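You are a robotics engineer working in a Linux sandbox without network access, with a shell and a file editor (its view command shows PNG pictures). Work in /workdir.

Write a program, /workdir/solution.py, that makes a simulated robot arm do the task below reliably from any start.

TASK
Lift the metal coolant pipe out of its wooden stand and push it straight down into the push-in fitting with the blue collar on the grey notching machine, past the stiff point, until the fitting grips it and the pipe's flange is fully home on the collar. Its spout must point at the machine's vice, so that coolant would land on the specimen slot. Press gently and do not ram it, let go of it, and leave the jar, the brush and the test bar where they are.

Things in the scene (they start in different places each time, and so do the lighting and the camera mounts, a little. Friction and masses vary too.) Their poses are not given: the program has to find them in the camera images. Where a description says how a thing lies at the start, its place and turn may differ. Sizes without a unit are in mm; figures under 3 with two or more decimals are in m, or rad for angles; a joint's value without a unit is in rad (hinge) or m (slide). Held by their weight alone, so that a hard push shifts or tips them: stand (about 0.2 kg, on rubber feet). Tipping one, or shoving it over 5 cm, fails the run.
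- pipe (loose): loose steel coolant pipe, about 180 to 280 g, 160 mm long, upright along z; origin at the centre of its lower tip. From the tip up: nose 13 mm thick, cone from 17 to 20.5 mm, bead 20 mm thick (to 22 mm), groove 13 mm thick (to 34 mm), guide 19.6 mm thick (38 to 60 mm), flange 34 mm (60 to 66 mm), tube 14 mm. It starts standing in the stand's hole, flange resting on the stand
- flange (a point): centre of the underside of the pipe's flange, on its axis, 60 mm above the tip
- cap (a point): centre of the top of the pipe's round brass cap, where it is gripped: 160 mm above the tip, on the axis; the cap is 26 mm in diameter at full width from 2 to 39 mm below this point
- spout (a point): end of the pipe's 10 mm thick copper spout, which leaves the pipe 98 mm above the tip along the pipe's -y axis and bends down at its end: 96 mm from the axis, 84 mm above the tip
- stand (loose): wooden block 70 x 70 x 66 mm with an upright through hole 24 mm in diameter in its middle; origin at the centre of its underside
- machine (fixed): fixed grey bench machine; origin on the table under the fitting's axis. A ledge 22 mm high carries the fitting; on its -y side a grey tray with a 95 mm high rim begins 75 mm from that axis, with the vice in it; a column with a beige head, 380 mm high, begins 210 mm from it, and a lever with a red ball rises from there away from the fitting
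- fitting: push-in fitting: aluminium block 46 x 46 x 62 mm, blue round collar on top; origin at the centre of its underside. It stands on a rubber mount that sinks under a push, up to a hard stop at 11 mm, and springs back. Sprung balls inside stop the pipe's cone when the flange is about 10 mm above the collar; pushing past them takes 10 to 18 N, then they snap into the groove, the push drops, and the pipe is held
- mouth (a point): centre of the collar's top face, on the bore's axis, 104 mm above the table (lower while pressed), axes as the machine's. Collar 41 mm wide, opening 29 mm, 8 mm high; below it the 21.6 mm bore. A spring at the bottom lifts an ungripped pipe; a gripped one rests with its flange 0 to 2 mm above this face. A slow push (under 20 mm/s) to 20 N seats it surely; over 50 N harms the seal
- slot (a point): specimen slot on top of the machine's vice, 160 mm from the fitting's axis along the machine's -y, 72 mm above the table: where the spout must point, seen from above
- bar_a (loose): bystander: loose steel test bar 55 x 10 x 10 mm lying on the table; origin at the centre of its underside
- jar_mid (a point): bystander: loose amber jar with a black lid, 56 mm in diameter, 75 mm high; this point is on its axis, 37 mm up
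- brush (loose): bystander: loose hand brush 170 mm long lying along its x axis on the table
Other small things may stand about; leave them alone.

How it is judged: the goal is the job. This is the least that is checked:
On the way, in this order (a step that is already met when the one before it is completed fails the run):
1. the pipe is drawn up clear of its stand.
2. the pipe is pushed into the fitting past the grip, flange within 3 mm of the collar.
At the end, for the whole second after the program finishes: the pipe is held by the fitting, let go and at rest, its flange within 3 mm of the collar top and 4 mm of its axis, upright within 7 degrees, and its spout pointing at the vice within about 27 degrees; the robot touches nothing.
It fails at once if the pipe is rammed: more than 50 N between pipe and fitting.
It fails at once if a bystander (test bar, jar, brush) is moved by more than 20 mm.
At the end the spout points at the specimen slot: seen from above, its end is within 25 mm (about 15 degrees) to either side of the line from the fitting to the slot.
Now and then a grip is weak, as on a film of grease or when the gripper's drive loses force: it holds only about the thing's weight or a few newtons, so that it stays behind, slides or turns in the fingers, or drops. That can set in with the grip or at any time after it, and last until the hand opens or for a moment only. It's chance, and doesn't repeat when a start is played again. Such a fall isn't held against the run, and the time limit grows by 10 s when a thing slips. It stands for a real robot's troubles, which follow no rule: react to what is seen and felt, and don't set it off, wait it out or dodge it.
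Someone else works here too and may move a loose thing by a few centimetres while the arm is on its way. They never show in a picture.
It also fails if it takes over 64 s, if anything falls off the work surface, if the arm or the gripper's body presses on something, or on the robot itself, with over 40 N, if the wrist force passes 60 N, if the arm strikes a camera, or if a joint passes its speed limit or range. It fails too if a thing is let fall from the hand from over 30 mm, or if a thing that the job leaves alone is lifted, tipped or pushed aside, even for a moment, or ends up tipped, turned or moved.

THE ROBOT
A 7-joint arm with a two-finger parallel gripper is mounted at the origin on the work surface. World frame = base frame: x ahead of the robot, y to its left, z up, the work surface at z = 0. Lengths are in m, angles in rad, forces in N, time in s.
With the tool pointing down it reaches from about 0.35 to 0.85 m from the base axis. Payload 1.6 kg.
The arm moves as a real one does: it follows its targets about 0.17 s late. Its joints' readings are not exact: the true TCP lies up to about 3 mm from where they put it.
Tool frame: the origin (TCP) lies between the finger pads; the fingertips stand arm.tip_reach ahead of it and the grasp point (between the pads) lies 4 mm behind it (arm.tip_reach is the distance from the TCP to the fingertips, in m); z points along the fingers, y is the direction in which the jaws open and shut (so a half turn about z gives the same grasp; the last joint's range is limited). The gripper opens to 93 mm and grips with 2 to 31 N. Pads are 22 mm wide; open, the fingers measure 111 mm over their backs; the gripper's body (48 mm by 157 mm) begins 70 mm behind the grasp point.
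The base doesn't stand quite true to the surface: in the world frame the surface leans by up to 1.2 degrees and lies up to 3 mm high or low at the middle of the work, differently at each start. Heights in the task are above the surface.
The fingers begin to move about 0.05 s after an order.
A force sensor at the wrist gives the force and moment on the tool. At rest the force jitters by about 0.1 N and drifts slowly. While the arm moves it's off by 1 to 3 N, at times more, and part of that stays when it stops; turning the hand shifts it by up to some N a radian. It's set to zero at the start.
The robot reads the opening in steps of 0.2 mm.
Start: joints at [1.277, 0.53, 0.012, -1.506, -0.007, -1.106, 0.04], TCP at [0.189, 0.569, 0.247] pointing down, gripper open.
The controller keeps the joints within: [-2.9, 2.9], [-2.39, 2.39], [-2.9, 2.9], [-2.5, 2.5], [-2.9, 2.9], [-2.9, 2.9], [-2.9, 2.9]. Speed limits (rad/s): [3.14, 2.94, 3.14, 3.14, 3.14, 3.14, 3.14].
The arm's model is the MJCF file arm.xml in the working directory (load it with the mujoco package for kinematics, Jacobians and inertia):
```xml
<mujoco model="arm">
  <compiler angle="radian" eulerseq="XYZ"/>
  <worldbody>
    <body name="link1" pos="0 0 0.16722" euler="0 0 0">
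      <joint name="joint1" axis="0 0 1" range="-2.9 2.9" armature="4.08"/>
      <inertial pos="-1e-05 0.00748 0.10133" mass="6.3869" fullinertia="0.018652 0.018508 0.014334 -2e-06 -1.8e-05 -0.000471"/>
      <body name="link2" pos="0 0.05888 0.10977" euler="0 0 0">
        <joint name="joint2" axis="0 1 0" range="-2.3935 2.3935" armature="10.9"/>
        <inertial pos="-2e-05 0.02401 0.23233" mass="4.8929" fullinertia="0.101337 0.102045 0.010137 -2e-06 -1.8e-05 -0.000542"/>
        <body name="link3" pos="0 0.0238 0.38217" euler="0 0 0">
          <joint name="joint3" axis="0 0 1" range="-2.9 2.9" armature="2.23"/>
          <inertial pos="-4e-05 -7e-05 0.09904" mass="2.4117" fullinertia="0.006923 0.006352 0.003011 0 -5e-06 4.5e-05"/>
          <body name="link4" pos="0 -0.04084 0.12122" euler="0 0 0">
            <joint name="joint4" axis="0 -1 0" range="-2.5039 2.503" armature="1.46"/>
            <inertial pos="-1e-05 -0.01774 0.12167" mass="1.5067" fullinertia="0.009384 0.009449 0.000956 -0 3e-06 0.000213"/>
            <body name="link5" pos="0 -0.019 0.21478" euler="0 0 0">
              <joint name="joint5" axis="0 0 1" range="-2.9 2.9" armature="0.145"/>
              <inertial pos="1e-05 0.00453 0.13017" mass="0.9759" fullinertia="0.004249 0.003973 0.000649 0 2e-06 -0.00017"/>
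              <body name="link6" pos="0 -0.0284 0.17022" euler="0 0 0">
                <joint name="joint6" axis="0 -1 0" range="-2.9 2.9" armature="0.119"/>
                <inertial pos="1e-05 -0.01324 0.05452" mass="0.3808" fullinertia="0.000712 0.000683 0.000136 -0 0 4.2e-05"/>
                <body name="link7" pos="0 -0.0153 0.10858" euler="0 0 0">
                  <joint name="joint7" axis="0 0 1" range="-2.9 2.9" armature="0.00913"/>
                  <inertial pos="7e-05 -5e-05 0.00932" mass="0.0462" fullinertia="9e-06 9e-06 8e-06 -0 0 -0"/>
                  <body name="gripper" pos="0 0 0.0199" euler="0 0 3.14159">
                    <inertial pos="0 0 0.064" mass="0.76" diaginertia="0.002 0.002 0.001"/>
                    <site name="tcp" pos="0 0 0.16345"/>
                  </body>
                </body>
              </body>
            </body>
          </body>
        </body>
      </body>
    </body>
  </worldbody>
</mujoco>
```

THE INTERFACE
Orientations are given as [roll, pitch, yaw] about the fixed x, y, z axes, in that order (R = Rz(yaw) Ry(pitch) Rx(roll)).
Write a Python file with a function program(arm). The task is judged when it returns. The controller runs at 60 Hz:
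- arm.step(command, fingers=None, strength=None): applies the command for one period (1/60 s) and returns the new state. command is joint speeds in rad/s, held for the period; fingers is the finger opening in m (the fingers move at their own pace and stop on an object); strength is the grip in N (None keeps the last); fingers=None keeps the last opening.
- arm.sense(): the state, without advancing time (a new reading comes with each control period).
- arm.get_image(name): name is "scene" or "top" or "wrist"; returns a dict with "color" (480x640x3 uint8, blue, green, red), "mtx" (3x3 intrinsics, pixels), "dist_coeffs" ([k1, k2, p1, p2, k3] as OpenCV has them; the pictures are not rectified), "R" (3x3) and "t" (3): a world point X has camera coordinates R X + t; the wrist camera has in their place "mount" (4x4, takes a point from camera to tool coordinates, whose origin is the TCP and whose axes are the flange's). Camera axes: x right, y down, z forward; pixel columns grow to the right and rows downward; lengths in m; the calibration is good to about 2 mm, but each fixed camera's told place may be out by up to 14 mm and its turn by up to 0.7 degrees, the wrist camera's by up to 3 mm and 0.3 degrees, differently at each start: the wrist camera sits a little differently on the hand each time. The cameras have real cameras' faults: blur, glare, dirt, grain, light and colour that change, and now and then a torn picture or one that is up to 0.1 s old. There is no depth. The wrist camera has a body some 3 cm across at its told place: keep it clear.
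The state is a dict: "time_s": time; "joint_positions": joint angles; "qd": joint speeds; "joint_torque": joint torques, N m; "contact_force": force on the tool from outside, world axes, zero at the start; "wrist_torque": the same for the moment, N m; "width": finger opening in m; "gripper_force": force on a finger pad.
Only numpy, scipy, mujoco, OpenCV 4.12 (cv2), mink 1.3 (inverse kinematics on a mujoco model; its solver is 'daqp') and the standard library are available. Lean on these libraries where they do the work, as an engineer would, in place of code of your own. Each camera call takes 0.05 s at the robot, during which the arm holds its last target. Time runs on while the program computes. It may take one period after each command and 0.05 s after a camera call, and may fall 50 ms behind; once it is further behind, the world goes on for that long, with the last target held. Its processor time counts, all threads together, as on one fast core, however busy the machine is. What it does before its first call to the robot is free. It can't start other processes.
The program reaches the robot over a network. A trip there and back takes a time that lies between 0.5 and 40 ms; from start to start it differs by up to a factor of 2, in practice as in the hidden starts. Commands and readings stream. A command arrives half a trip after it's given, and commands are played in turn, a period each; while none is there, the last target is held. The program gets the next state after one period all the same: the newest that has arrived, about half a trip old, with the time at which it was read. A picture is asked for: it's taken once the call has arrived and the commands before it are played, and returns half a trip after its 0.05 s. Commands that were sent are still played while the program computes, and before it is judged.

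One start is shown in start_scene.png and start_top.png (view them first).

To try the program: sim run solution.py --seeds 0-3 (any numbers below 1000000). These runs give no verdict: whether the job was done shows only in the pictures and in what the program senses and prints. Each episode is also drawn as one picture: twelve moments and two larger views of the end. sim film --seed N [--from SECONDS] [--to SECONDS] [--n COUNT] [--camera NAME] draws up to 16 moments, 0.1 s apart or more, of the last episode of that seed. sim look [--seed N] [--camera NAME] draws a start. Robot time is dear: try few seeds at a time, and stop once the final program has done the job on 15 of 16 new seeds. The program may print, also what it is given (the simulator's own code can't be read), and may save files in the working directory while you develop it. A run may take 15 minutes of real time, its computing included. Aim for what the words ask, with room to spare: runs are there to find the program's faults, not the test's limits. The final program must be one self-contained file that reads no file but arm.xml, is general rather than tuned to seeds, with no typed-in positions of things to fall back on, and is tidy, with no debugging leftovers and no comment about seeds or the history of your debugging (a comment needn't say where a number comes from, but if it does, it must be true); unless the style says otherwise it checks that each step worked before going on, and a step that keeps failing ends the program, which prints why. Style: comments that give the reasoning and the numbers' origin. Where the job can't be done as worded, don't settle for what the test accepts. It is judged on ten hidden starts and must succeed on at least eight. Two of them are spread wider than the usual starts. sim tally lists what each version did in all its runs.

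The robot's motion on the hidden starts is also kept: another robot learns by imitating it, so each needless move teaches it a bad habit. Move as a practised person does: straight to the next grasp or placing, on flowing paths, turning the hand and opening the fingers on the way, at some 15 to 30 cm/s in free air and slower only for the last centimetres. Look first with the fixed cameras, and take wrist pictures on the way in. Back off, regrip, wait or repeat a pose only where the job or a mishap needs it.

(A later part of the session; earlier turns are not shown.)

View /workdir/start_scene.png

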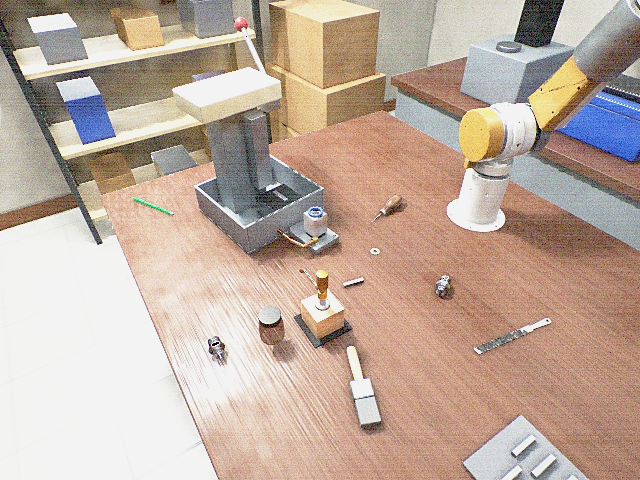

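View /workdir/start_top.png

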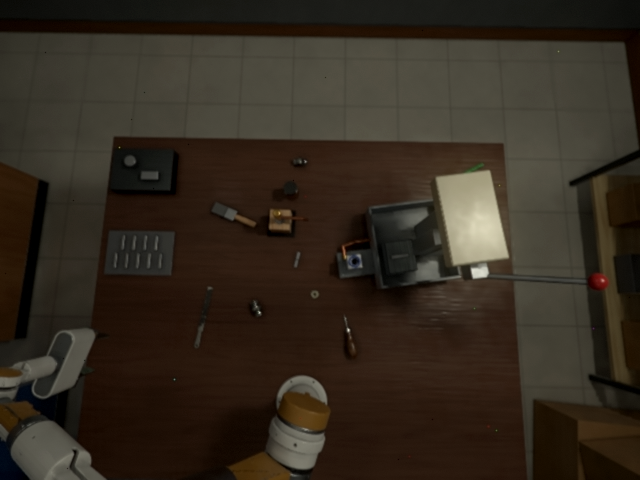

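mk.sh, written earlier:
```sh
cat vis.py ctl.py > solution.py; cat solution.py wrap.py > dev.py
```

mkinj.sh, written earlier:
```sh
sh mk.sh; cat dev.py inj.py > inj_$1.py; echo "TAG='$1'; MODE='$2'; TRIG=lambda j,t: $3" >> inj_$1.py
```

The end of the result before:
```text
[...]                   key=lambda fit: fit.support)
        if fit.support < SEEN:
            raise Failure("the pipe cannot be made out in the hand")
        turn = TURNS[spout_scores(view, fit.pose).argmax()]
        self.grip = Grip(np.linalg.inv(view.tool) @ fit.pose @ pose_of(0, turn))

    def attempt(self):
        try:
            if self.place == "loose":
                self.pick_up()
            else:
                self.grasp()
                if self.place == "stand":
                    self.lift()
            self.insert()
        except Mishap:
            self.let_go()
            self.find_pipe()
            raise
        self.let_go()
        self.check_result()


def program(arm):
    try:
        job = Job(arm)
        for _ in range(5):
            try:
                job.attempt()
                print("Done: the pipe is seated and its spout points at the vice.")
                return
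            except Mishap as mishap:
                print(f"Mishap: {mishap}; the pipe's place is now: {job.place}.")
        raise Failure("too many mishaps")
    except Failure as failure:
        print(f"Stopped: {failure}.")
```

```bash
cd /workdir; python an.py "R=load('85428m');fits(R);states(R,2.3,3.1,3);R=load('41548m');fits(R);states(R,3.4,4.5,4)" | cut -c1-150 | awk 'NR<48 || !/pipe|machine/'; python an.py "plot(['49110m','41548m'])"
```

View /workdir/z2.png

```text
 2  2.16 stand   [558.2 109.2  70.1] [-0.5  0.2  5.5] 0.55  tcp [469.5 207.8 231.9]
 2  2.16 pipe    [558.2 108.4  70.2] [-0.  -0.1 -0. ] 0.75  tcp [469.5 207.8 231.9]
 3  2.48 stand   [558.  111.6  72.1] [-0.4  0.4  5.3] 0.57  tcp [520.1 138.3 233. ]
 3  2.48 pipe    [558.2 110.5  72.1] [0.1 0.1 0. ] 0.61  tcp [520.1 138.3 233. ]
 4  2.80 stand   [557.9 111.4  69.4] [0.8 0.9 5.8] 0.50  tcp [544.6  86.8 210.9]
 4  2.80 pipe    [557.6 111.   69.4] [0.1 0.  0. ] 0.65  tcp [544.6  86.8 210.9]
2.33 [511.4 203.8 232.3] [532.2 167.  233.1] [ 1.3  0.8 -0.8] [-0.1 -0.1  0.2] 64.1 0.0
2.38 [518.4 192.4 232.9] [536.7 156.8 230.6] [ 0.8  1.1 -0.7] [-0.2 -0.1  0.1] 64.1 0.0
2.42 [524.6 180.9 233.1] [542.6 143.4 224.4] [0.8 1.2 0.6] [-0.4  0.   0. ] 64.1 0.0
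2.52 [534.1 160.4 231. ] [546.5 134.9 218.1] [ 2.1 -1.7  1.4] [-0.6 -0.1  0.1] 64.1 0.0
2.57 [538.  151.3 228.4] [549.3 128.9 212.4] [ 2.  -1.5  2.1] [-0.6  0.3  0.2] 64.1 0.0
2.62 [541.9 143.6 225.1] [551.6 123.8 207. ] [-0.2 -1.1  1.7] [-0.3  0.1  0.2] 64.1 0.0
2.67 [545.6 136.7 220.8] [553.4 119.7 201. ] [-0.9  0.7  1.8] [-0.5 -0.   0.1] 64.1 0.0
2.72 [548.6 130.5 215.5] [554.9 116.5 195. ] [ 0.2 -0.4  2.3] [-0.4  0.1  0.1] 64.1 0.0
2.80 [552.4 122.1 205.2] [0. 0. 0.] [0.8 0.4 0.5] [-0.4 -0.  -0.1] 64.1 0.0
2.85 [553.9 118.4 198.6] [557.2 111.8 179. ] [ 0.6 -1.2  0.2] [-0.4 -0.1  0.1] 64.1 0.0
2.90 [554.9 115.7 192.6] [557.6 111.2 173. ] [ 0.1 -0.2  0.3] [-0.3  0.2  0.2] 64.1 0.0
2.95 [556.  114.  186.7] [557.8 110.8 167. ] [ 0.6 -1.1  0.1] [-0.1 -0.1  0.2] 64.1 0.0
3.00 [556.9 113.  180.8] [557.9 110.6 161.8] [1.3 0.2 0.2] [-0.1  0.1  0.2] 64.1 0.0
3.05 [558.2 112.3 176.4] [558.  110.5 156.3] [-4.6 -0.9 67.2] [22.7 10.1  2.4] 64.1 33.2
 2  1.84 stand   [499.6 217.6  63.4] [ 0.3 -0.   7.6] 0.23  tcp [406.3 362.2 231.5]
 3  2.16 stand   [485.9 256.7  63.9] [ 0.1  0.3 45.3] 0.11  tcp [462.6 307.5 223.7]
 4  2.48 stand   [524.2 236.6  61.1] [ 0.3 -0.6  0.8] 0.47  tcp [516.2 248.5 194.6]
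 4  2.48 pipe    [523.5 235.7  61.2] [ 0.1 -0.3 -0. ] 0.78  tcp [516.2 248.5 194.6]
 5  2.77 stand   [520.9 240.   65.1] [ 0.1 -0.7  2.1] 0.49  tcp [522.5 241.3 185.3]
 5  2.77 pipe    [520.1 239.2  65.1] [ 0.1 -0.2 -0. ] 0.70  tcp [522.5 241.3 185.3]
 6  2.88 stand   [520.9 240.2  65.9] [-0.  -1.2  2.1] 0.49  tcp [522.9 237.7 183.1]
 6  2.88 pipe    [520.3 239.3  65.9] [ 0.1 -0.2 -0. ] 0.68  tcp [522.9 237.7 183.1]
 7  3.20 stand   [520.4 240.3  65. ] [ 0.2 -1.2  2.3] 0.48  tcp [522.6 237.4 175.9]
 7  3.20 pipe    [519.9 239.3  65.1] [ 0.1 -0.2 -0. ] 0.69  tcp [522.6 237.4 175.9]
 8  3.48 stand   [520.3 240.2  65.5] [ 0.4 -1.3  2.1] 0.49  tcp [519.7 238.7 148.5]
 8  3.48 pipe    [519.6 239.4  65.6] [ 0.2 -0.3 -0. ] 0.54  tcp [519.7 238.7 148.5]
 9  3.82 pipe    [520.2 238.8  66.3] [  0.1  -0.3 -14. ] 0.67  tcp [520.1 239.  142. ] held [ 0.   0.2 75.7] [ 0.1 -0.3 -0. ]
10  4.13 pipe    [519.9 239.4  64.4] [ -0.1  -0.9 -14. ] 0.59  tcp [518.6 238.5 145.6] held [ 1.3 -1.4 81.1] [ 0.  -1.1 -0. ]
11  4.28 pipe    [520.3 240.1  65.2] [  0.   -0.3 -14. ] 0.57  tcp [520.1 239.3 153.7] held [-0.1 -0.8 88.5] [-0.  -0.2  0. ]
12  4.58 stand   [520.2 240.1  65.1] [ 0.5 -1.1  2.6] 0.40  tcp [520.  239.4 148.6]
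12  4.58 pipe    [519.2 238.5  65.2] [ 0.4 -0.3 -0. ] 0.59  tcp [520.  239.4 148.6]
13  4.67 stand   [520.3 240.3  65.6] [ 0.3 -1.3  2.2] 0.48  tcp [519.8 239.3 148.7]
13  4.67 pipe    [519.9 239.3  65.7] [ 0.2 -0.2 -0. ] 0.66  tcp [519.8 239.3 148.7]
14  4.96 stand   [520.2 240.2  65.6] [ 0.3 -1.2  2.1] 0.48  tcp [520.9 239.8 149.1]
14  4.96 pipe    [519.7 239.2  65.6] [ 0.2 -0.2 -0. ] 0.66  tcp [520.9 239.8 149.1]
15  5.34 pipe    [520.1 240.2  65.3] [ -0.1  -0.3 -14. ] 0.56  tcp [519.6 239.1 141.3] held [ 0.2 -1.3 76. ] [-0.1 -0.3  0. ]
16  5.66 pipe    [518.8 239.4  70.7] [ -0.2  -0.6 -14. ] 0.61  tcp [517.9 238.4 146.1] held [ 0.9 -1.4 75.4] [-0.  -0.8  0. ]
17  5.97 pipe    [520.6 240.5 120.3] [ -0.   -0.6 -14. ] 0.65  tcp [519.7 239.4 195.8] held [ 0.5 -1.2 75.5] [-0.1 -0.5  0. ]
18  6.29 pipe    [517.7 231.7 166.1] [  0.1  -0.1 -12.2] 0.75  tcp [517.5 230.3 241.3] held [-0.3 -1.2 75.3] [-0.1  0.1  0. ]
19  6.61 pipe    [498.4 166.7 179.2] [  0.1   0.  -10.9] 0.61  tcp [498.2 165.2 254.5] held [-0.1 -1.4 75.3] [-0.   0.1 -0. ]
19  6.61 machine [453.8  18.  100.5] [  0.8  -0.4 -14.1] 0.70  tcp [498.2 165.2 254.5]
3.42 [519.8 238.7 150. ] [519.9 239.1 142.7] [ 0.1 -0.5  0. ] [ 0.   0.1 -0. ] 64.1 0.0
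3.52 [519.8 238.8 144.7] [519.8 239.1 141.7] [ 0.5 -0.7  0.5] [-0.   0.   0.1] 64.1 0.0
3.58 [519.9 238.9 143.1] [519.6 239.1 141.1] [ 0.6  0.3 -0.3] [ 0.1 -0.2 -0.1] 62.9 0.0
3.65 [520.1 239.1 142.5] [519.6 239.1 140.8] [ 0.5  0.4 -0.2] [ 0.1 -0.1 -0.1] 49.9 0.0
3.72 [520.2 239.2 142.1] [519.6 239.1 140.7] [ 0.3  0.5 -0.1] [ 0.2  0.1 -0.1] 31.4 0.0
3.82 [520.2 239.  142. ] [0. 0. 0.] [-0.3 -1.3  4.1] [-3.4  1.5 -0.1] 25.3 31.0
3.88 [520.2 239.  142. ] [519.6 239.1 143.3] [-0.5 -1.5  4.7] [-4.   1.8 -0.1] 25.3 31.0
3.95 [520.2 239.  141.9] [519.6 239.1 148.6] [-0.  -0.5  0.3] [-2.2  0.6 -0.1] 25.7 9.5
4.02 [519.3 238.6 142.4] [519.6 239.1 153.3] [-0.2  0.4 -1.2] [-0.6  0.  -0. ] 25.7 7.1
4.08 [518.6 238.4 145.3] [519.6 239.1 154.7] [ 0.2 -0.6 -1.5] [ 0.2 -0.1  0. ] 25.7 7.0
4.18 [519.6 239.  151.7] [519.6 239.1 151.7] [ 0.   0.4 -0.5] [-1.2  0.3 -0. ] 25.7 6.9
4.28 [520.2 239.3 153.9] [0. 0. 0.] [-0.5 -0.9  0.5] [-2.4  1.  -0. ] 25.7 7.0
4.35 [520.7 239.6 152.7] [519.6 239.1 148.1] [-0.2 -0.9  1.1] [-2.9  0.7 -0.1] 25.9 6.9
4.42 [520.4 239.4 150.6] [519.8 239.2 148.5] [-0.1 -0.6  0.7] [-2.8  0.6 -0.2] 25.9 6.9
4.48 [520.1 239.4 148.9] [520.2 239.4 149.8] [ 0.2  1.  -0.5] [-0.   0.1 -0.1] 29.2 0.0
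```

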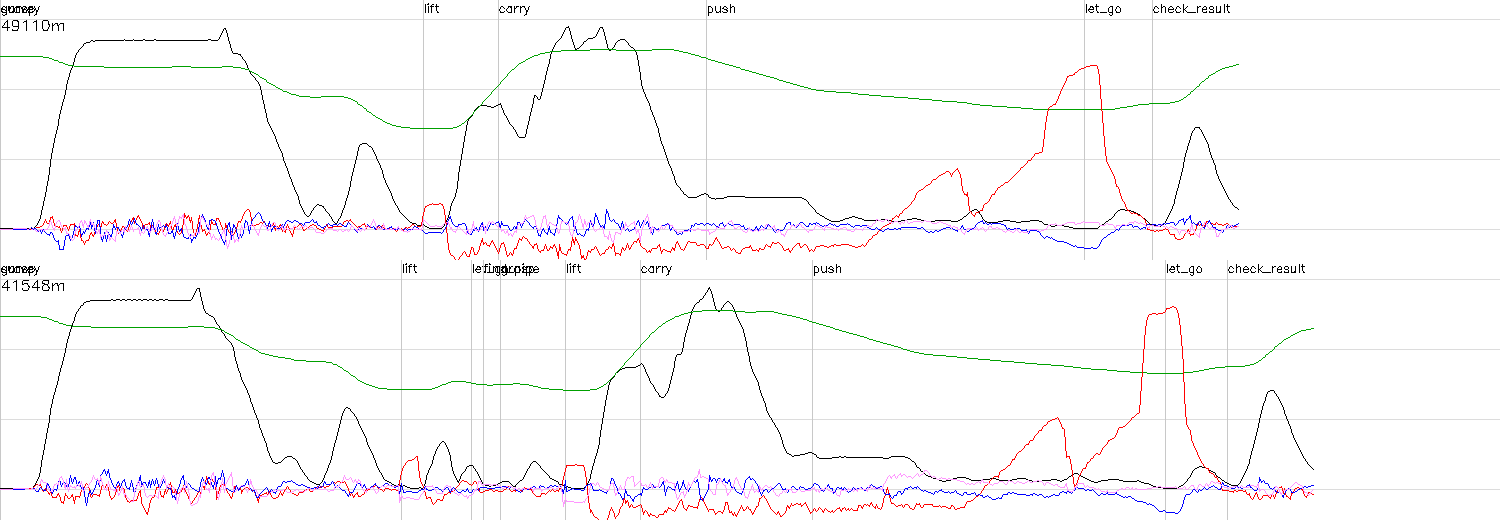

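```bash
cd /workdir && cat vis.py
```

```bash
cd /workdir && sed -n 1,420p ctl.py
```

```bash
cd /workdir && sed -n '421,$p' ctl.py; cat mk.sh mkinj.sh wrap.py an.py; tail -30 inj_m.py
```

```text
from collections import deque, namedtuple
from copy import copy
from functools import cached_property

import cv2
import mink
import mujoco
import numpy as np
from scipy.spatial.transform import Rotation

cv2.setNumThreads(1)  # all threads' time is charged, so more threads gain nothing

# ---------------------------------------------------------------- geometry

UP = np.array([0.0, 0.0, 1.0])


def pose_of(position, yaw=0.0):
    pose = np.eye(4)
    c, s = np.cos(yaw), np.sin(yaw)
    pose[:2, :2] = [[c, -s], [s, c]]
    pose[:3, 3] = position
    return pose


def yaw_of(pose):
    return np.arctan2(pose[1, 0], pose[0, 0])


def wrap(angle):
    return (angle + np.pi) % (2 * np.pi) - np.pi


def place(pose, points):
    return np.asarray(points) @ pose[:3, :3].T + pose[:3, 3]


def box(x, y, z):
    """Corners in m, from a list of values in mm for each axis."""
    return np.array([[i, j, k] for i in x for j in y for k in z]) / 1000


def rod(radius, start, end):
    """Points in m on the two rims of a cylinder given in mm."""
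    axis = np.subtract(end, start) if start != end else UP
    u, v = np.linalg.svd([axis])[2][1:]
    turn = np.linspace(0, 2 * np.pi, 32, endpoint=False)[:, None]
    rim = radius * (np.cos(turn) * u + np.sin(turn) * v)
    return np.vstack([rim + start, rim + end]) / 1000


def drum(radius, low, high):
    return rod(radius, (0, 0, low), (0, 0, high))


# A thing is a list of convex parts, topmost first, since all cameras look down.
# `tint` (blue, green, red) is how a part's colour differs from what surrounds
# it: ANY if that depends on the background, None if its outline isn't used.
# A `solid` part hides the parts after it; nothing hides one that is in `front`.
Part = namedtuple("Part", "points tint solid front", defaults=(None, True, False))
ANY = (0.0, 0.0, 0.0)
BLUE, NOT_BLUE = (1.6, -0.5, -1.1), (-1.6, 0.5, 1.1)
BRASS, COPPER, WOOD = (-0.7, 0.9, 0.4), (-0.6, -0.7, 1.4), (0.0, 0.7, 0.7)
LIGHT, DARK, STEEL = (0.6, 0.6, 0.6), (-0.3, -0.5, -0.8), (1.0, 0.4, -0.7)

# Sizes are the task's; those of the spout's ferrule and bend, the mat, ledge,
# tray, strip, head and fingers were measured in rectified pictures.
FLANGE = 0.060                      # the flange's underside above the tip
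CAP_HEIGHT, CAP_MIDDLE = 0.1, 0.08  # above the flange
STAND_TOP, MOUTH = 0.066, 0.104     # above the table
# The pipe's frame is at its flange, so that it coincides with the stand's (at
# the block's top) or the machine's (at the mouth) when the pipe sits in them.
CAP_TOP = [Part(drum(12.2, 99, 99), BRASS, False, True)]
SHAFT = [Part(drum(13, 61, 98), ANY), Part(drum(9, 28, 47), (-1.0, 0.4, 0.6))]
# Only the spout's lit side shows, which would bias a fit: it gives the turn alone.
SPOUT = [Part(rod(5, (0, -10, 38), (0, -80, 38))), Part(rod(5, (0, -80, 38), (0, -96, 24)))]
RIM = [Part(drum(16.8, 4.5, 6), ANY)]
PLUG = [Part(drum(9.8, -40, 0), ANY), Part(drum(6.5, -60, -40), ANY)]
PIPE = CAP_TOP + SHAFT + RIM
# Seen from the side, as when it lies on the table or hangs aslant.
SIDEWAYS = [Part(drum(13, 61, 99), BRASS), Part(drum(9, 28, 47), BRASS), Part(drum(17, 0, 6), ANY)] + PLUG
LYING = (SIDEWAYS[:2] + [Part(part.points, STEEL) for part in SIDEWAYS[2:]]
         + [Part(rod(4.5, (0, -10, 38), (0, -80, 38)), COPPER)])
BLOCK = [Part(box((-35, 35), (-35, 35), (0,)), WOOD, False)]
MAT = [Part(box((-50, 50), (-50, 50), (-64,)), DARK)]
STAND = BLOCK + [Part(box((-35, 35), (-35, 35), (-63, 0)), WOOD)] + MAT
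COLLAR = [Part(drum(13.5, -4, -4), NOT_BLUE, False), Part(drum(20.3, -5, -3), BLUE, False)]
HEAD = [Part(box((-70, 168), (-362, -214), (276,)), LIGHT)]
TRAY = [Part(box((-96, 184), (-345, -75), (-9,)), ANY, False),
        Part(box((-90, 178), (-339, -81), (-9,)), DARK, False),
        Part(box((-6, 6), (-190, -130), (-32,)), LIGHT, False)]
FITTING = [Part(box((-23, 23), (-23, 23), (-8,)), ANY, False),
           Part(box((-23, 23), (-23, 23), (-70, -8)))]
LEDGE = [Part(box((-45, 45), (-75, 50), (-82,)), ANY)]
MACHINE = COLLAR + TRAY + FITTING + LEDGE


def hand_parts(width):
    half = 500 * width
    fingers = [np.vstack([box((-11, 11), (side * half, side * (half + 8)), (8,)),
                          box((-12, 12), (side * half, side * (half + 14)), (-50,))])
               for side in (-1, 1)]
    slides = [box((-12, 14), (side * half, side * 80), (-62,)) for side in (-1, 1)]
    return [Part(points) for points in fingers + slides + [box((-24, 24), (-80, 80), (-74,))]]


# ------------------------------------------------------------------ vision

Edges = namedtuple("Edges", "points along tints")
Fit = namedtuple("Fit", "pose support")


class View:
    """One picture with its camera's pose, and the matching of outlines to it.

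    Exposure and colour vary too much for thresholds, so things are found by
    how well their projected outlines lie on the picture's colour edges.
    """

    def __init__(self, shot, tool=None, width=None):
        image = cv2.medianBlur(shot["color"], 3).astype(np.float32)  # hot pixels
        self.matrix = np.array(shot["mtx"], float)
        self.tool = tool
        if tool is None:
            self.rotation, self.shift = np.array(shot["R"]), np.array(shot["t"])
        else:
            # The wrist lens blurs over some 5 pixels: half the size loses nothing.
            image = cv2.pyrDown(image)
            self.matrix[:2] /= 2
            to_camera = np.linalg.inv(tool @ shot["mount"])
            self.rotation, self.shift = to_camera[:3, :3], to_camera[:3, 3]
        image = cv2.undistort(image, self.matrix, np.array(shot["dist_coeffs"], float))
        self.hidden = np.zeros(image.shape[:2], np.uint8)
        if tool is not None:
            self.edges(hand_parts(width), tool, self.hidden)
        level = np.median(image[::4, ::4][self.hidden[::4, ::4] == 0]) + 1
        self.image = cv2.GaussianBlur(image, (0, 0), 0.7) / np.float32(level)
        if tool is None:
            self.find_slopes(self.image, 1.0)
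        else:
            # Blur mixes light, not pixel values: undo the gamma, or bright things look
            # too near. The gain keeps edges in the shade as telling as the others.
            shade = cv2.GaussianBlur(cv2.cvtColor(self.image, cv2.COLOR_BGR2GRAY), (0, 0), 7)
            self.find_slopes(0.5 * self.image ** 2, 1 / (shade + 0.1))

    def find_slopes(self, image, gain):
        self.slopes = [[cv2.Sobel(channel, -1, dx, 1 - dx, scale=1 / 8) * gain for dx in (1, 0)]
                       for channel in cv2.split(image)]
        # An edge counts in full once it stands well above the grain.
        grain = np.median(np.linalg.norm([by_u[::4, ::4] for by_u, _ in self.slopes], axis=0))
        self.faint = np.float32(0.04 + 3 * grain)

    @cached_property
    def by_hue(self):
        """The same view with brightness played down: highlights wander over the shiny pipe."""
        view, logs = copy(self), np.log(self.image + np.float32(0.3))
        view.find_slopes(cv2.transform(logs, np.eye(3) - 0.8 / 3), 3.5)
        return view

    def relative_to(self, pose):
        """The same view, for points given in a thing's own frame."""
        view = copy(self)
        view.rotation, view.shift = self.rotation @ pose[:3, :3], self.rotation @ pose[:3, 3] + self.shift
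        return view

    def project(self, points):
        local = points @ (self.matrix @ self.rotation).T + self.matrix @ self.shift
        return (local[..., :2] / np.maximum(local[..., 2:], 0.02)).astype(np.float32)

    def edges(self, parts, pose, hidden=None, spacing=3.0):
        """Points along the visible outlines; `hidden` collects what the parts cover."""
        hidden = self.hidden.copy() if hidden is None else hidden
        found = [(np.zeros((0, 3)),) * 3]
        for part in parts:
            points = place(pose, part.points)
            pixels = self.project(points)
            hull = cv2.convexHull(pixels, returnPoints=False)[:, 0]
            if part.tint is not None:
                loop = np.append(hull, hull[0])
                run = np.append(0, np.cumsum(np.linalg.norm(np.diff(pixels[loop], axis=0), axis=1)))
                marks = np.arange(spacing / 2, min(run[-1], 2000), spacing)
                side = np.searchsorted(run, marks) - 1
                along = np.diff(points[loop], axis=0)[side]
                share = (marks - run[side]) / np.diff(run)[side]
                spots = points[loop][side] + along * share[:, None]
                u, v = np.round(self.project(spots)).astype(int).T
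                keep = (u > 3) & (v > 3) & (u < hidden.shape[1] - 4) & (v < hidden.shape[0] - 4)
                keep[keep] = (hidden[v[keep], u[keep]] == 0) | part.front
                along *= 0.001 / np.linalg.norm(along, axis=1, keepdims=True)
                found.append((spots[keep], along[keep], np.tile(part.tint, (keep.sum(), 1))))
            if part.solid:
                outline = np.round(pixels[hull]).astype(np.int32)
                cv2.fillConvexPoly(hidden, outline, 1)
                cv2.polylines(hidden, [outline], True, 1, 2)
        return Edges(*(np.vstack(column) for column in zip(*found)))

    def cover(self, things):
        """Mask of what the hand and a list of (parts, pose) hide."""
        hidden = self.hidden.copy()
        for parts, pose in things:
            self.edges([Part(part.points) for part in parts if part.solid], pose, hidden)
        return hidden

    def inward(self, points, along):
        step = self.project(points + along) - self.project(points)
        return step[..., ::-1] * np.float32([-1, 1]) / (np.linalg.norm(step, axis=-1, keepdims=True) + 1e-9)

    def contrast(self, pixels, normals, tints):
        """Colour slope across the outline at pixels[..., point], and the evidence (0 to 1) of an edge."""
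        rows = pixels.reshape(-1, *pixels.shape[-2:])
        nu, nv = normals[..., 0], normals[..., 1]
        tinted = across = along = 0
        for (by_u, by_v), tint in zip(self.slopes, tints.T.astype(np.float32)):
            du, dv = (cv2.remap(slope, rows, None, cv2.INTER_LINEAR).reshape(pixels.shape[:-1])
                      for slope in (by_u, by_v))
            inwards = du * nu + dv * nv
            tinted, across, along = tinted + tint * inwards, across + inwards ** 2, along + (dv * nu - du * nv) ** 2
        slope = np.where(tints.any(axis=1), tinted, np.sqrt(across))
        clean = np.maximum(slope - 0.5 * np.sqrt(along), 0)  # clutter slopes along the outline too
        return slope, clean / (clean + self.faint)

    def evidence(self, edges, centre, offsets, yaws=(0.0,)):
        """Edge evidence[yaw, offset, point] for an outline turned about `centre`, then shifted."""
        if not len(edges.points):
            return np.zeros((len(yaws), len(offsets), 0))
        turns = Rotation.from_rotvec(np.outer(yaws, UP)).as_matrix().transpose(0, 2, 1)[:, None]
        points = (edges.points - centre) @ turns + centre
        normals = self.inward(points, edges.along @ turns)
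        return self.contrast(self.project(points + offsets[:, None]), normals, edges.tints)[1]

    def fit(self, parts, prior, spread, start=None, behind=(), pivot=0.0, reaches=(4, 3, 2, 2)):
        """Robust Gauss-Newton fit of a pose to the nearest edges.

        `spread` is the prior's standard deviation along and about the thing's
        own axes, at height `pivot` on it; `behind` lists (parts, pose) that may hide
        it. `support` is the share of the visible outline that ends up on an edge.
        """
        covered = self.cover(behind)
        raised, lowered = pose_of(pivot * UP), pose_of(-pivot * UP)
        pose, prior = (prior if start is None else start) @ raised, prior @ raised
        for reach in reaches:
            points, along, tints = self.edges(parts, pose @ lowered, covered.copy(), 2.0)
            if len(points) < 15:
                return Fit(pose @ lowered, 0.0)
            pixels, normals = self.project(points), self.inward(points, along)
            steps = np.arange(-reach - 0.5, reach + 0.6, 0.5, dtype=np.float32)
            profile, evidence = self.contrast(pixels + steps[:, None, None] * normals, normals, tints)
            left, mid, right = profile[:-2], profile[1:-1], profile[2:]
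            peaks = np.where((mid >= left) & (mid > right), evidence[1:-1], 0)
            best = (peaks * np.exp(-(steps[1:-1, None] / reach) ** 2)).argmax(axis=0), np.arange(len(points))
            bend = np.maximum(2 * mid[best] - left[best] - right[best], 1e-6)
            miss = steps[1:-1][best[0]] + 0.25 * np.clip((right[best] - left[best]) / bend, -1, 1)
            # How far each point moves along its normal as the pose changes.
            pull = np.c_[normals, -(normals * pixels).sum(axis=1)] @ self.matrix @ self.rotation
            pull = pull @ pose[:3, :3] / (points @ self.rotation[2] + self.shift[2])[:, None]
            jacobian = np.c_[pull, np.cross((points - pose[:3, 3]) @ pose[:3, :3], pull)]
            back = np.linalg.inv(pose) @ prior
            to_prior = np.r_[back[:3, 3], Rotation.from_matrix(back[:3, :3]).as_rotvec()]
            stiffness = 1 / np.square(spread)
            change = np.zeros(6)
            for scale in (reach / 2, reach / 3, reach / 4):
                weighted = jacobian.T * (peaks[best] / (1 + ((miss - jacobian @ change) / scale) ** 2))
                change = np.linalg.solve(weighted @ jacobian + np.diag(stiffness),
                                         weighted @ miss + stiffness * to_prior)
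            pose[:3, 3] += pose[:3, :3] @ change[:3]
            pose[:3, :3] = pose[:3, :3] @ Rotation.from_rotvec(change[3:]).as_matrix()
        return Fit(pose @ lowered, np.mean((np.abs(miss - jacobian @ change) < 0.8) & (peaks[best] > 0.3)))

    def blobs(self, tint, height, inner, outer):
        """Over the table's GRID: how much a disc at `height` outdoes its surround in a tint."""
        plane = np.c_[self.rotation[:, 1] * CELL, self.rotation[:, 0] * CELL,
                      self.rotation @ [*GRID[0, 0], height] + self.shift]
        shade = np.log(self.image + 0.2) @ np.float32(tint)
        flat = cv2.warpPerspective(shade, self.matrix @ plane, GRID.shape[1::-1],
                                   flags=cv2.INTER_LINEAR | cv2.WARP_INVERSE_MAP,
                                   borderValue=float(np.median(shade[::4, ::4])))
        near, wide = (cv2.GaussianBlur(flat, (0, 0), size / CELL) for size in (inner, outer))
        return near - np.maximum(wide, np.median(flat))


# The part of the table that the arm can reach in front of it.
CELL = 0.004
GRID = np.stack(np.meshgrid(np.arange(0.2, 0.9, CELL), np.arange(-0.7, 0.7, CELL), indexing="ij"), -1)
REACHABLE = np.abs(np.linalg.norm(GRID, axis=2) - 0.6) < 0.28


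def lattice(radius, step):
    """Level offsets that fill a disc."""
    line = np.arange(-round(radius / step), round(radius / step) + 1) * step
    offsets = np.array([[x, y, 0] for x in line for y in line])
    return offsets[np.linalg.norm(offsets, axis=1) <= radius + step / 2]


def strongest(heat, count, allowed=REACHABLE):
    """Places of the highest separate peaks of a map over GRID."""
    heat = np.where(allowed, heat, -np.inf)
    for _ in range(count):
        spot = GRID[np.unravel_index(heat.argmax(), heat.shape)]
        heat[np.linalg.norm(GRID - spot, axis=2) < 0.05] = -np.inf
        yield spot


def match_stand(view, centre, radius, step):
    """Best place and turn near `centre` for the stand with the pipe in it."""
    offsets, yaws = lattice(radius, step), np.arange(8) * np.pi / 16
    pose = pose_of(centre)
    squares = view.edges(BLOCK + MAT, pose, np.zeros_like(view.hidden), 5.0)
    pipe = view.edges(PIPE, pose)
    scores = view.evidence(squares, centre, offsets, yaws).sum(2) + view.evidence(pipe, centre, offsets).sum(2)
    row, column = np.unravel_index(scores.argmax(), scores.shape)
    return scores.max(), pose_of(centre + offsets[column], yaws[row])


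def match_machine(view, centre, radius, step):
    """Best place for the collar near `centre`, then the machine's turn about it."""
    offsets, yaws = lattice(radius, step), np.radians(np.arange(-180, 180, 2))
    scores = view.evidence(view.edges(COLLAR, pose_of(centre), spacing=2.0), centre, offsets).sum(2)
    centre = centre + offsets[scores.argmax()]
    edges = view.edges(TRAY + LEDGE + HEAD, pose_of(centre), np.zeros_like(view.hidden), 8.0)
    turns = view.evidence(edges, centre, lattice(0, step), yaws).sum(2)
    return scores.max() + turns.max(), pose_of(centre, yaws[turns.argmax()])


TURNS = np.radians(np.arange(-180, 180, 2))


def spout_scores(view, pipe):
    """Evidence for the spout at each of TURNS about the pipe's axis; both its sides must show."""
    count, edges = 20, []
    for side in (-1, 1):
        edges.append(Edges(box((4.2 * side,), np.linspace(-78, -20, count), (38,)),
                           np.tile([0, -0.001 * side, 0], (count, 1)), np.tile(COPPER, (count, 1))))
    local = view.relative_to(pipe)
    left, right = (local.evidence(side, np.zeros(3), np.zeros((1, 3)), TURNS)[:, 0] for side in edges)
    return np.sqrt(left * right).mean(axis=1)


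def survey(views, tint, height, sizes, match):
    """A thing's total score and its pose in each fixed view: colour proposes places, outlines decide."""
    # The cameras' told poses may disagree by 3 cm on the table, hence the dilation.
    heat = sum(cv2.dilate(view.blobs(tint, height, *sizes), np.ones((7, 7))) for view in views)
    trials = [[match(view, np.array([*spot, height])) for view in views]
              for spot in strongest(cv2.GaussianBlur(heat, (0, 0), 2), 3)]
    return max(((sum(score for score, _ in trial), [pose for _, pose in trial]) for trial in trials),
               key=lambda trial: trial[0])


YELLOWNESS, BLUENESS = (-1.0, 1.5, 0.0), (1.0, -0.5, -0.5)
LEAN = 0.01  # rad, typical lean of the table


def see_stand(view, guess, tracked):
    """The stand with the pipe in it, up to 9 cm from `guess`: it may have been moved."""
    spread = (0.01, 0.01, 0.008, LEAN, LEAN, 0.2)
    if tracked:
        fit = view.fit(PIPE + STAND, pose_of(guess[:3, 3], yaw_of(guess)), spread)
        if fit.support > 0.42 and np.linalg.norm((fit.pose - guess)[:2, 3]) < 0.006:
            return fit
    centre = guess[:3, 3]
    near = np.linalg.norm(GRID - centre[:2], axis=2) < 0.09
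    spot = np.append(next(strongest(view.blobs(YELLOWNESS, centre[2], 0.016, 0.04), 1, near)), centre[2])
    centres = [(centre + spot) / 2] if np.linalg.norm(spot - centre) < 0.015 else [centre, spot]
    _, start = max((match_stand(view, c, 0.016, 0.004) for c in centres), key=lambda match: match[0])
    return view.fit(PIPE + STAND, start, spread)


def see_machine(view, guess, radius, behind=()):
    centre, offsets = guess[:3, 3], lattice(radius, 0.003)
    edges = view.edges(MACHINE, guess, view.cover(behind), 4.0)
    shift = offsets[view.evidence(edges, centre, offsets).sum(2).argmax()]
    start = pose_of(centre + shift, yaw_of(guess))
    return view.fit(MACHINE, start, (0.005, 0.005, 0.006, LEAN, LEAN, 0.05), behind=behind)


def swung(angle, pivot):
    """A swing about the y axis through the point at height `pivot`."""
    swing = np.eye(4)
    swing[:3, :3] = Rotation.from_euler("y", angle).as_matrix()
    return pose_of(pivot * UP) @ swing @ pose_of(-pivot * UP)


def see_pipe(view, guess, spread, slides=(0.0,), swings=(0.0,), pivot=0.0, parts=PIPE):
    """The pipe's axis near `guess`, from which it may have swung and slid; its turn is left as is."""
    view, trials = view.by_hue, []
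    for swing in swings:
        pose = guess @ swung(swing, pivot)
        hidden, offsets, scores = view.hidden.copy(), np.outer(slides, pose[:3, 2]), 0
        for part in parts:  # each part has an equal say: the small ferrule is the surest
            edges = view.edges([part], pose, hidden, 2.5)
            scores += view.evidence(edges, pose[:3, 3], offsets).sum(2)[0] / max(len(edges.points), 8)
        # Most often it has not moved, so a move needs clearly better evidence.
        scores *= np.where((np.abs(slides) > 0.003) | (abs(swing) > 0.03), 0.87, 1)
        trials.append((scores.max(), pose, slides[scores.argmax()]))
    _, pose, slide = max(trials, key=lambda trial: trial[0])
    return view.fit(parts, pose, spread, pose @ pose_of(slide * UP), pivot=pivot, reaches=(3, 2, 2))


def see_pipe_in_fitting(view, mouth):
    """The pipe in the bore: upright if seated, else up to 10 mm proud and leaning some 5 degrees."""
    bead = -0.04  # it leans about its bead, this far below the flange
    guess, offsets = pose_of(mouth + 0.004 * UP), lattice(0.016, 0.001)
    evidence = view.by_hue.evidence(view.edges(CAP_TOP, guess, spacing=2.0), mouth, offsets)
    lean = Rotation.from_rotvec(np.cross(UP, offsets[evidence.sum(2).argmax()]) / (CAP_HEIGHT - bead))
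    guess[:3, :3] = lean.as_matrix()
    guess[:3, 3] += bead * (UP - guess[:3, 2])
    return view.by_hue.fit(PIPE, guess, (0.0007, 0.0007, 0.003, 0.03, 0.03, 0.001), pivot=bead, reaches=(3, 2, 2))


def see_spout(view, pipe):
    """The pipe's pose turned about its axis to where the spout is."""
    scores = spout_scores(view, pipe)
    # The spout is faint in some light: keep near the known turn unless another is clearly better.
    scores = np.where(np.abs(TURNS) < 0.15, scores + 0.1, scores / 1.3)
    return pipe @ pose_of(0, TURNS[scores.argmax()] if scores.max() > 0.22 else 0)


def lying(cap, heading, side):
    """The pipe on the table: its tip lies along `heading` from the cap, its spout to one side."""
    pose = pose_of(cap, heading)
    pose[:3, :3] = pose[:3, :3] @ np.array([[0, 0, -1], [0, side, 0], [side, 0, 0]])
    return pose @ pose_of(-CAP_MIDDLE * UP)


def find_lying(view, table, near, machine):
    """The best fit of the fallen pipe, with its cap within 30 cm of `near`."""
    height, offsets, trials = table + 0.014, lattice(0.012, 0.004), []
    # The hand has no room within 4 cm of the tray.
    local = (GRID - machine[:2, 3]) @ machine[:2, :2]
    by_tray = (local[..., 1] < -0.035) & (np.abs(local[..., 0] - 0.044) < 0.18)
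    allowed = REACHABLE & ~by_tray & (np.linalg.norm(GRID - near[:2], axis=2) < 0.3)
    for spot in strongest(view.blobs((-1.0, 0.8, 0.2), height, 0.008, 0.03), 5, allowed):
        for side in (-1, 1):
            cap = np.append(spot, height)
            edges = view.edges(LYING, lying(cap, 0, side), np.zeros_like(view.hidden), 4.0)
            scores = view.by_hue.evidence(edges, cap, offsets, TURNS).sum(2) / max(len(edges.points), 20)
            row, column = np.unravel_index(scores.argmax(), scores.shape)
            trials.append((scores.max(), lying(cap + offsets[column], TURNS[row], side)))
    trials.sort(key=lambda trial: -trial[0])
    return max((see_lying(view, pose) for _, pose in trials[:3]), key=lambda fit: fit.support)


def see_lying(view, guess):
    return view.by_hue.fit(LYING, guess, (0.002, 0.006, 0.006, 0.05, 0.03, 0.1), pivot=CAP_MIDDLE,
                           reaches=(6, 4, 3, 2, 2))


class Estimate:
    """The pose of a resting thing from a series of pictures, some stale or torn."""

    def __init__(self, pose):
        self.pose, self.sightings, self.sure = pose, [], False

    def add(self, pose, speed):
        """Take a sighting, made at the hand's level speed; it is sure once two agree."""
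        slack = 0.003 + 0.02 * speed  # a picture's date is good to some 20 ms
        agreeing = [old for old, old_slack in self.sightings[-2:]
                    if np.linalg.norm((old - pose)[:2, 3]) < max(slack, old_slack)
                    and abs(wrap(yaw_of(old) - yaw_of(pose))) < 0.15]
        self.sure = bool(agreeing)
        if agreeing or not self.sightings:
            group = agreeing + [pose]
            turn = np.median([wrap(yaw_of(old) - yaw_of(pose)) for old in group])
            self.pose = pose_of(np.median([old[:3, 3] for old in group], axis=0), yaw_of(pose) + turn)
        self.sightings.append((pose, slack))

    def in_doubt(self):
        return len(self.sightings) > 1 and not self.sure
```

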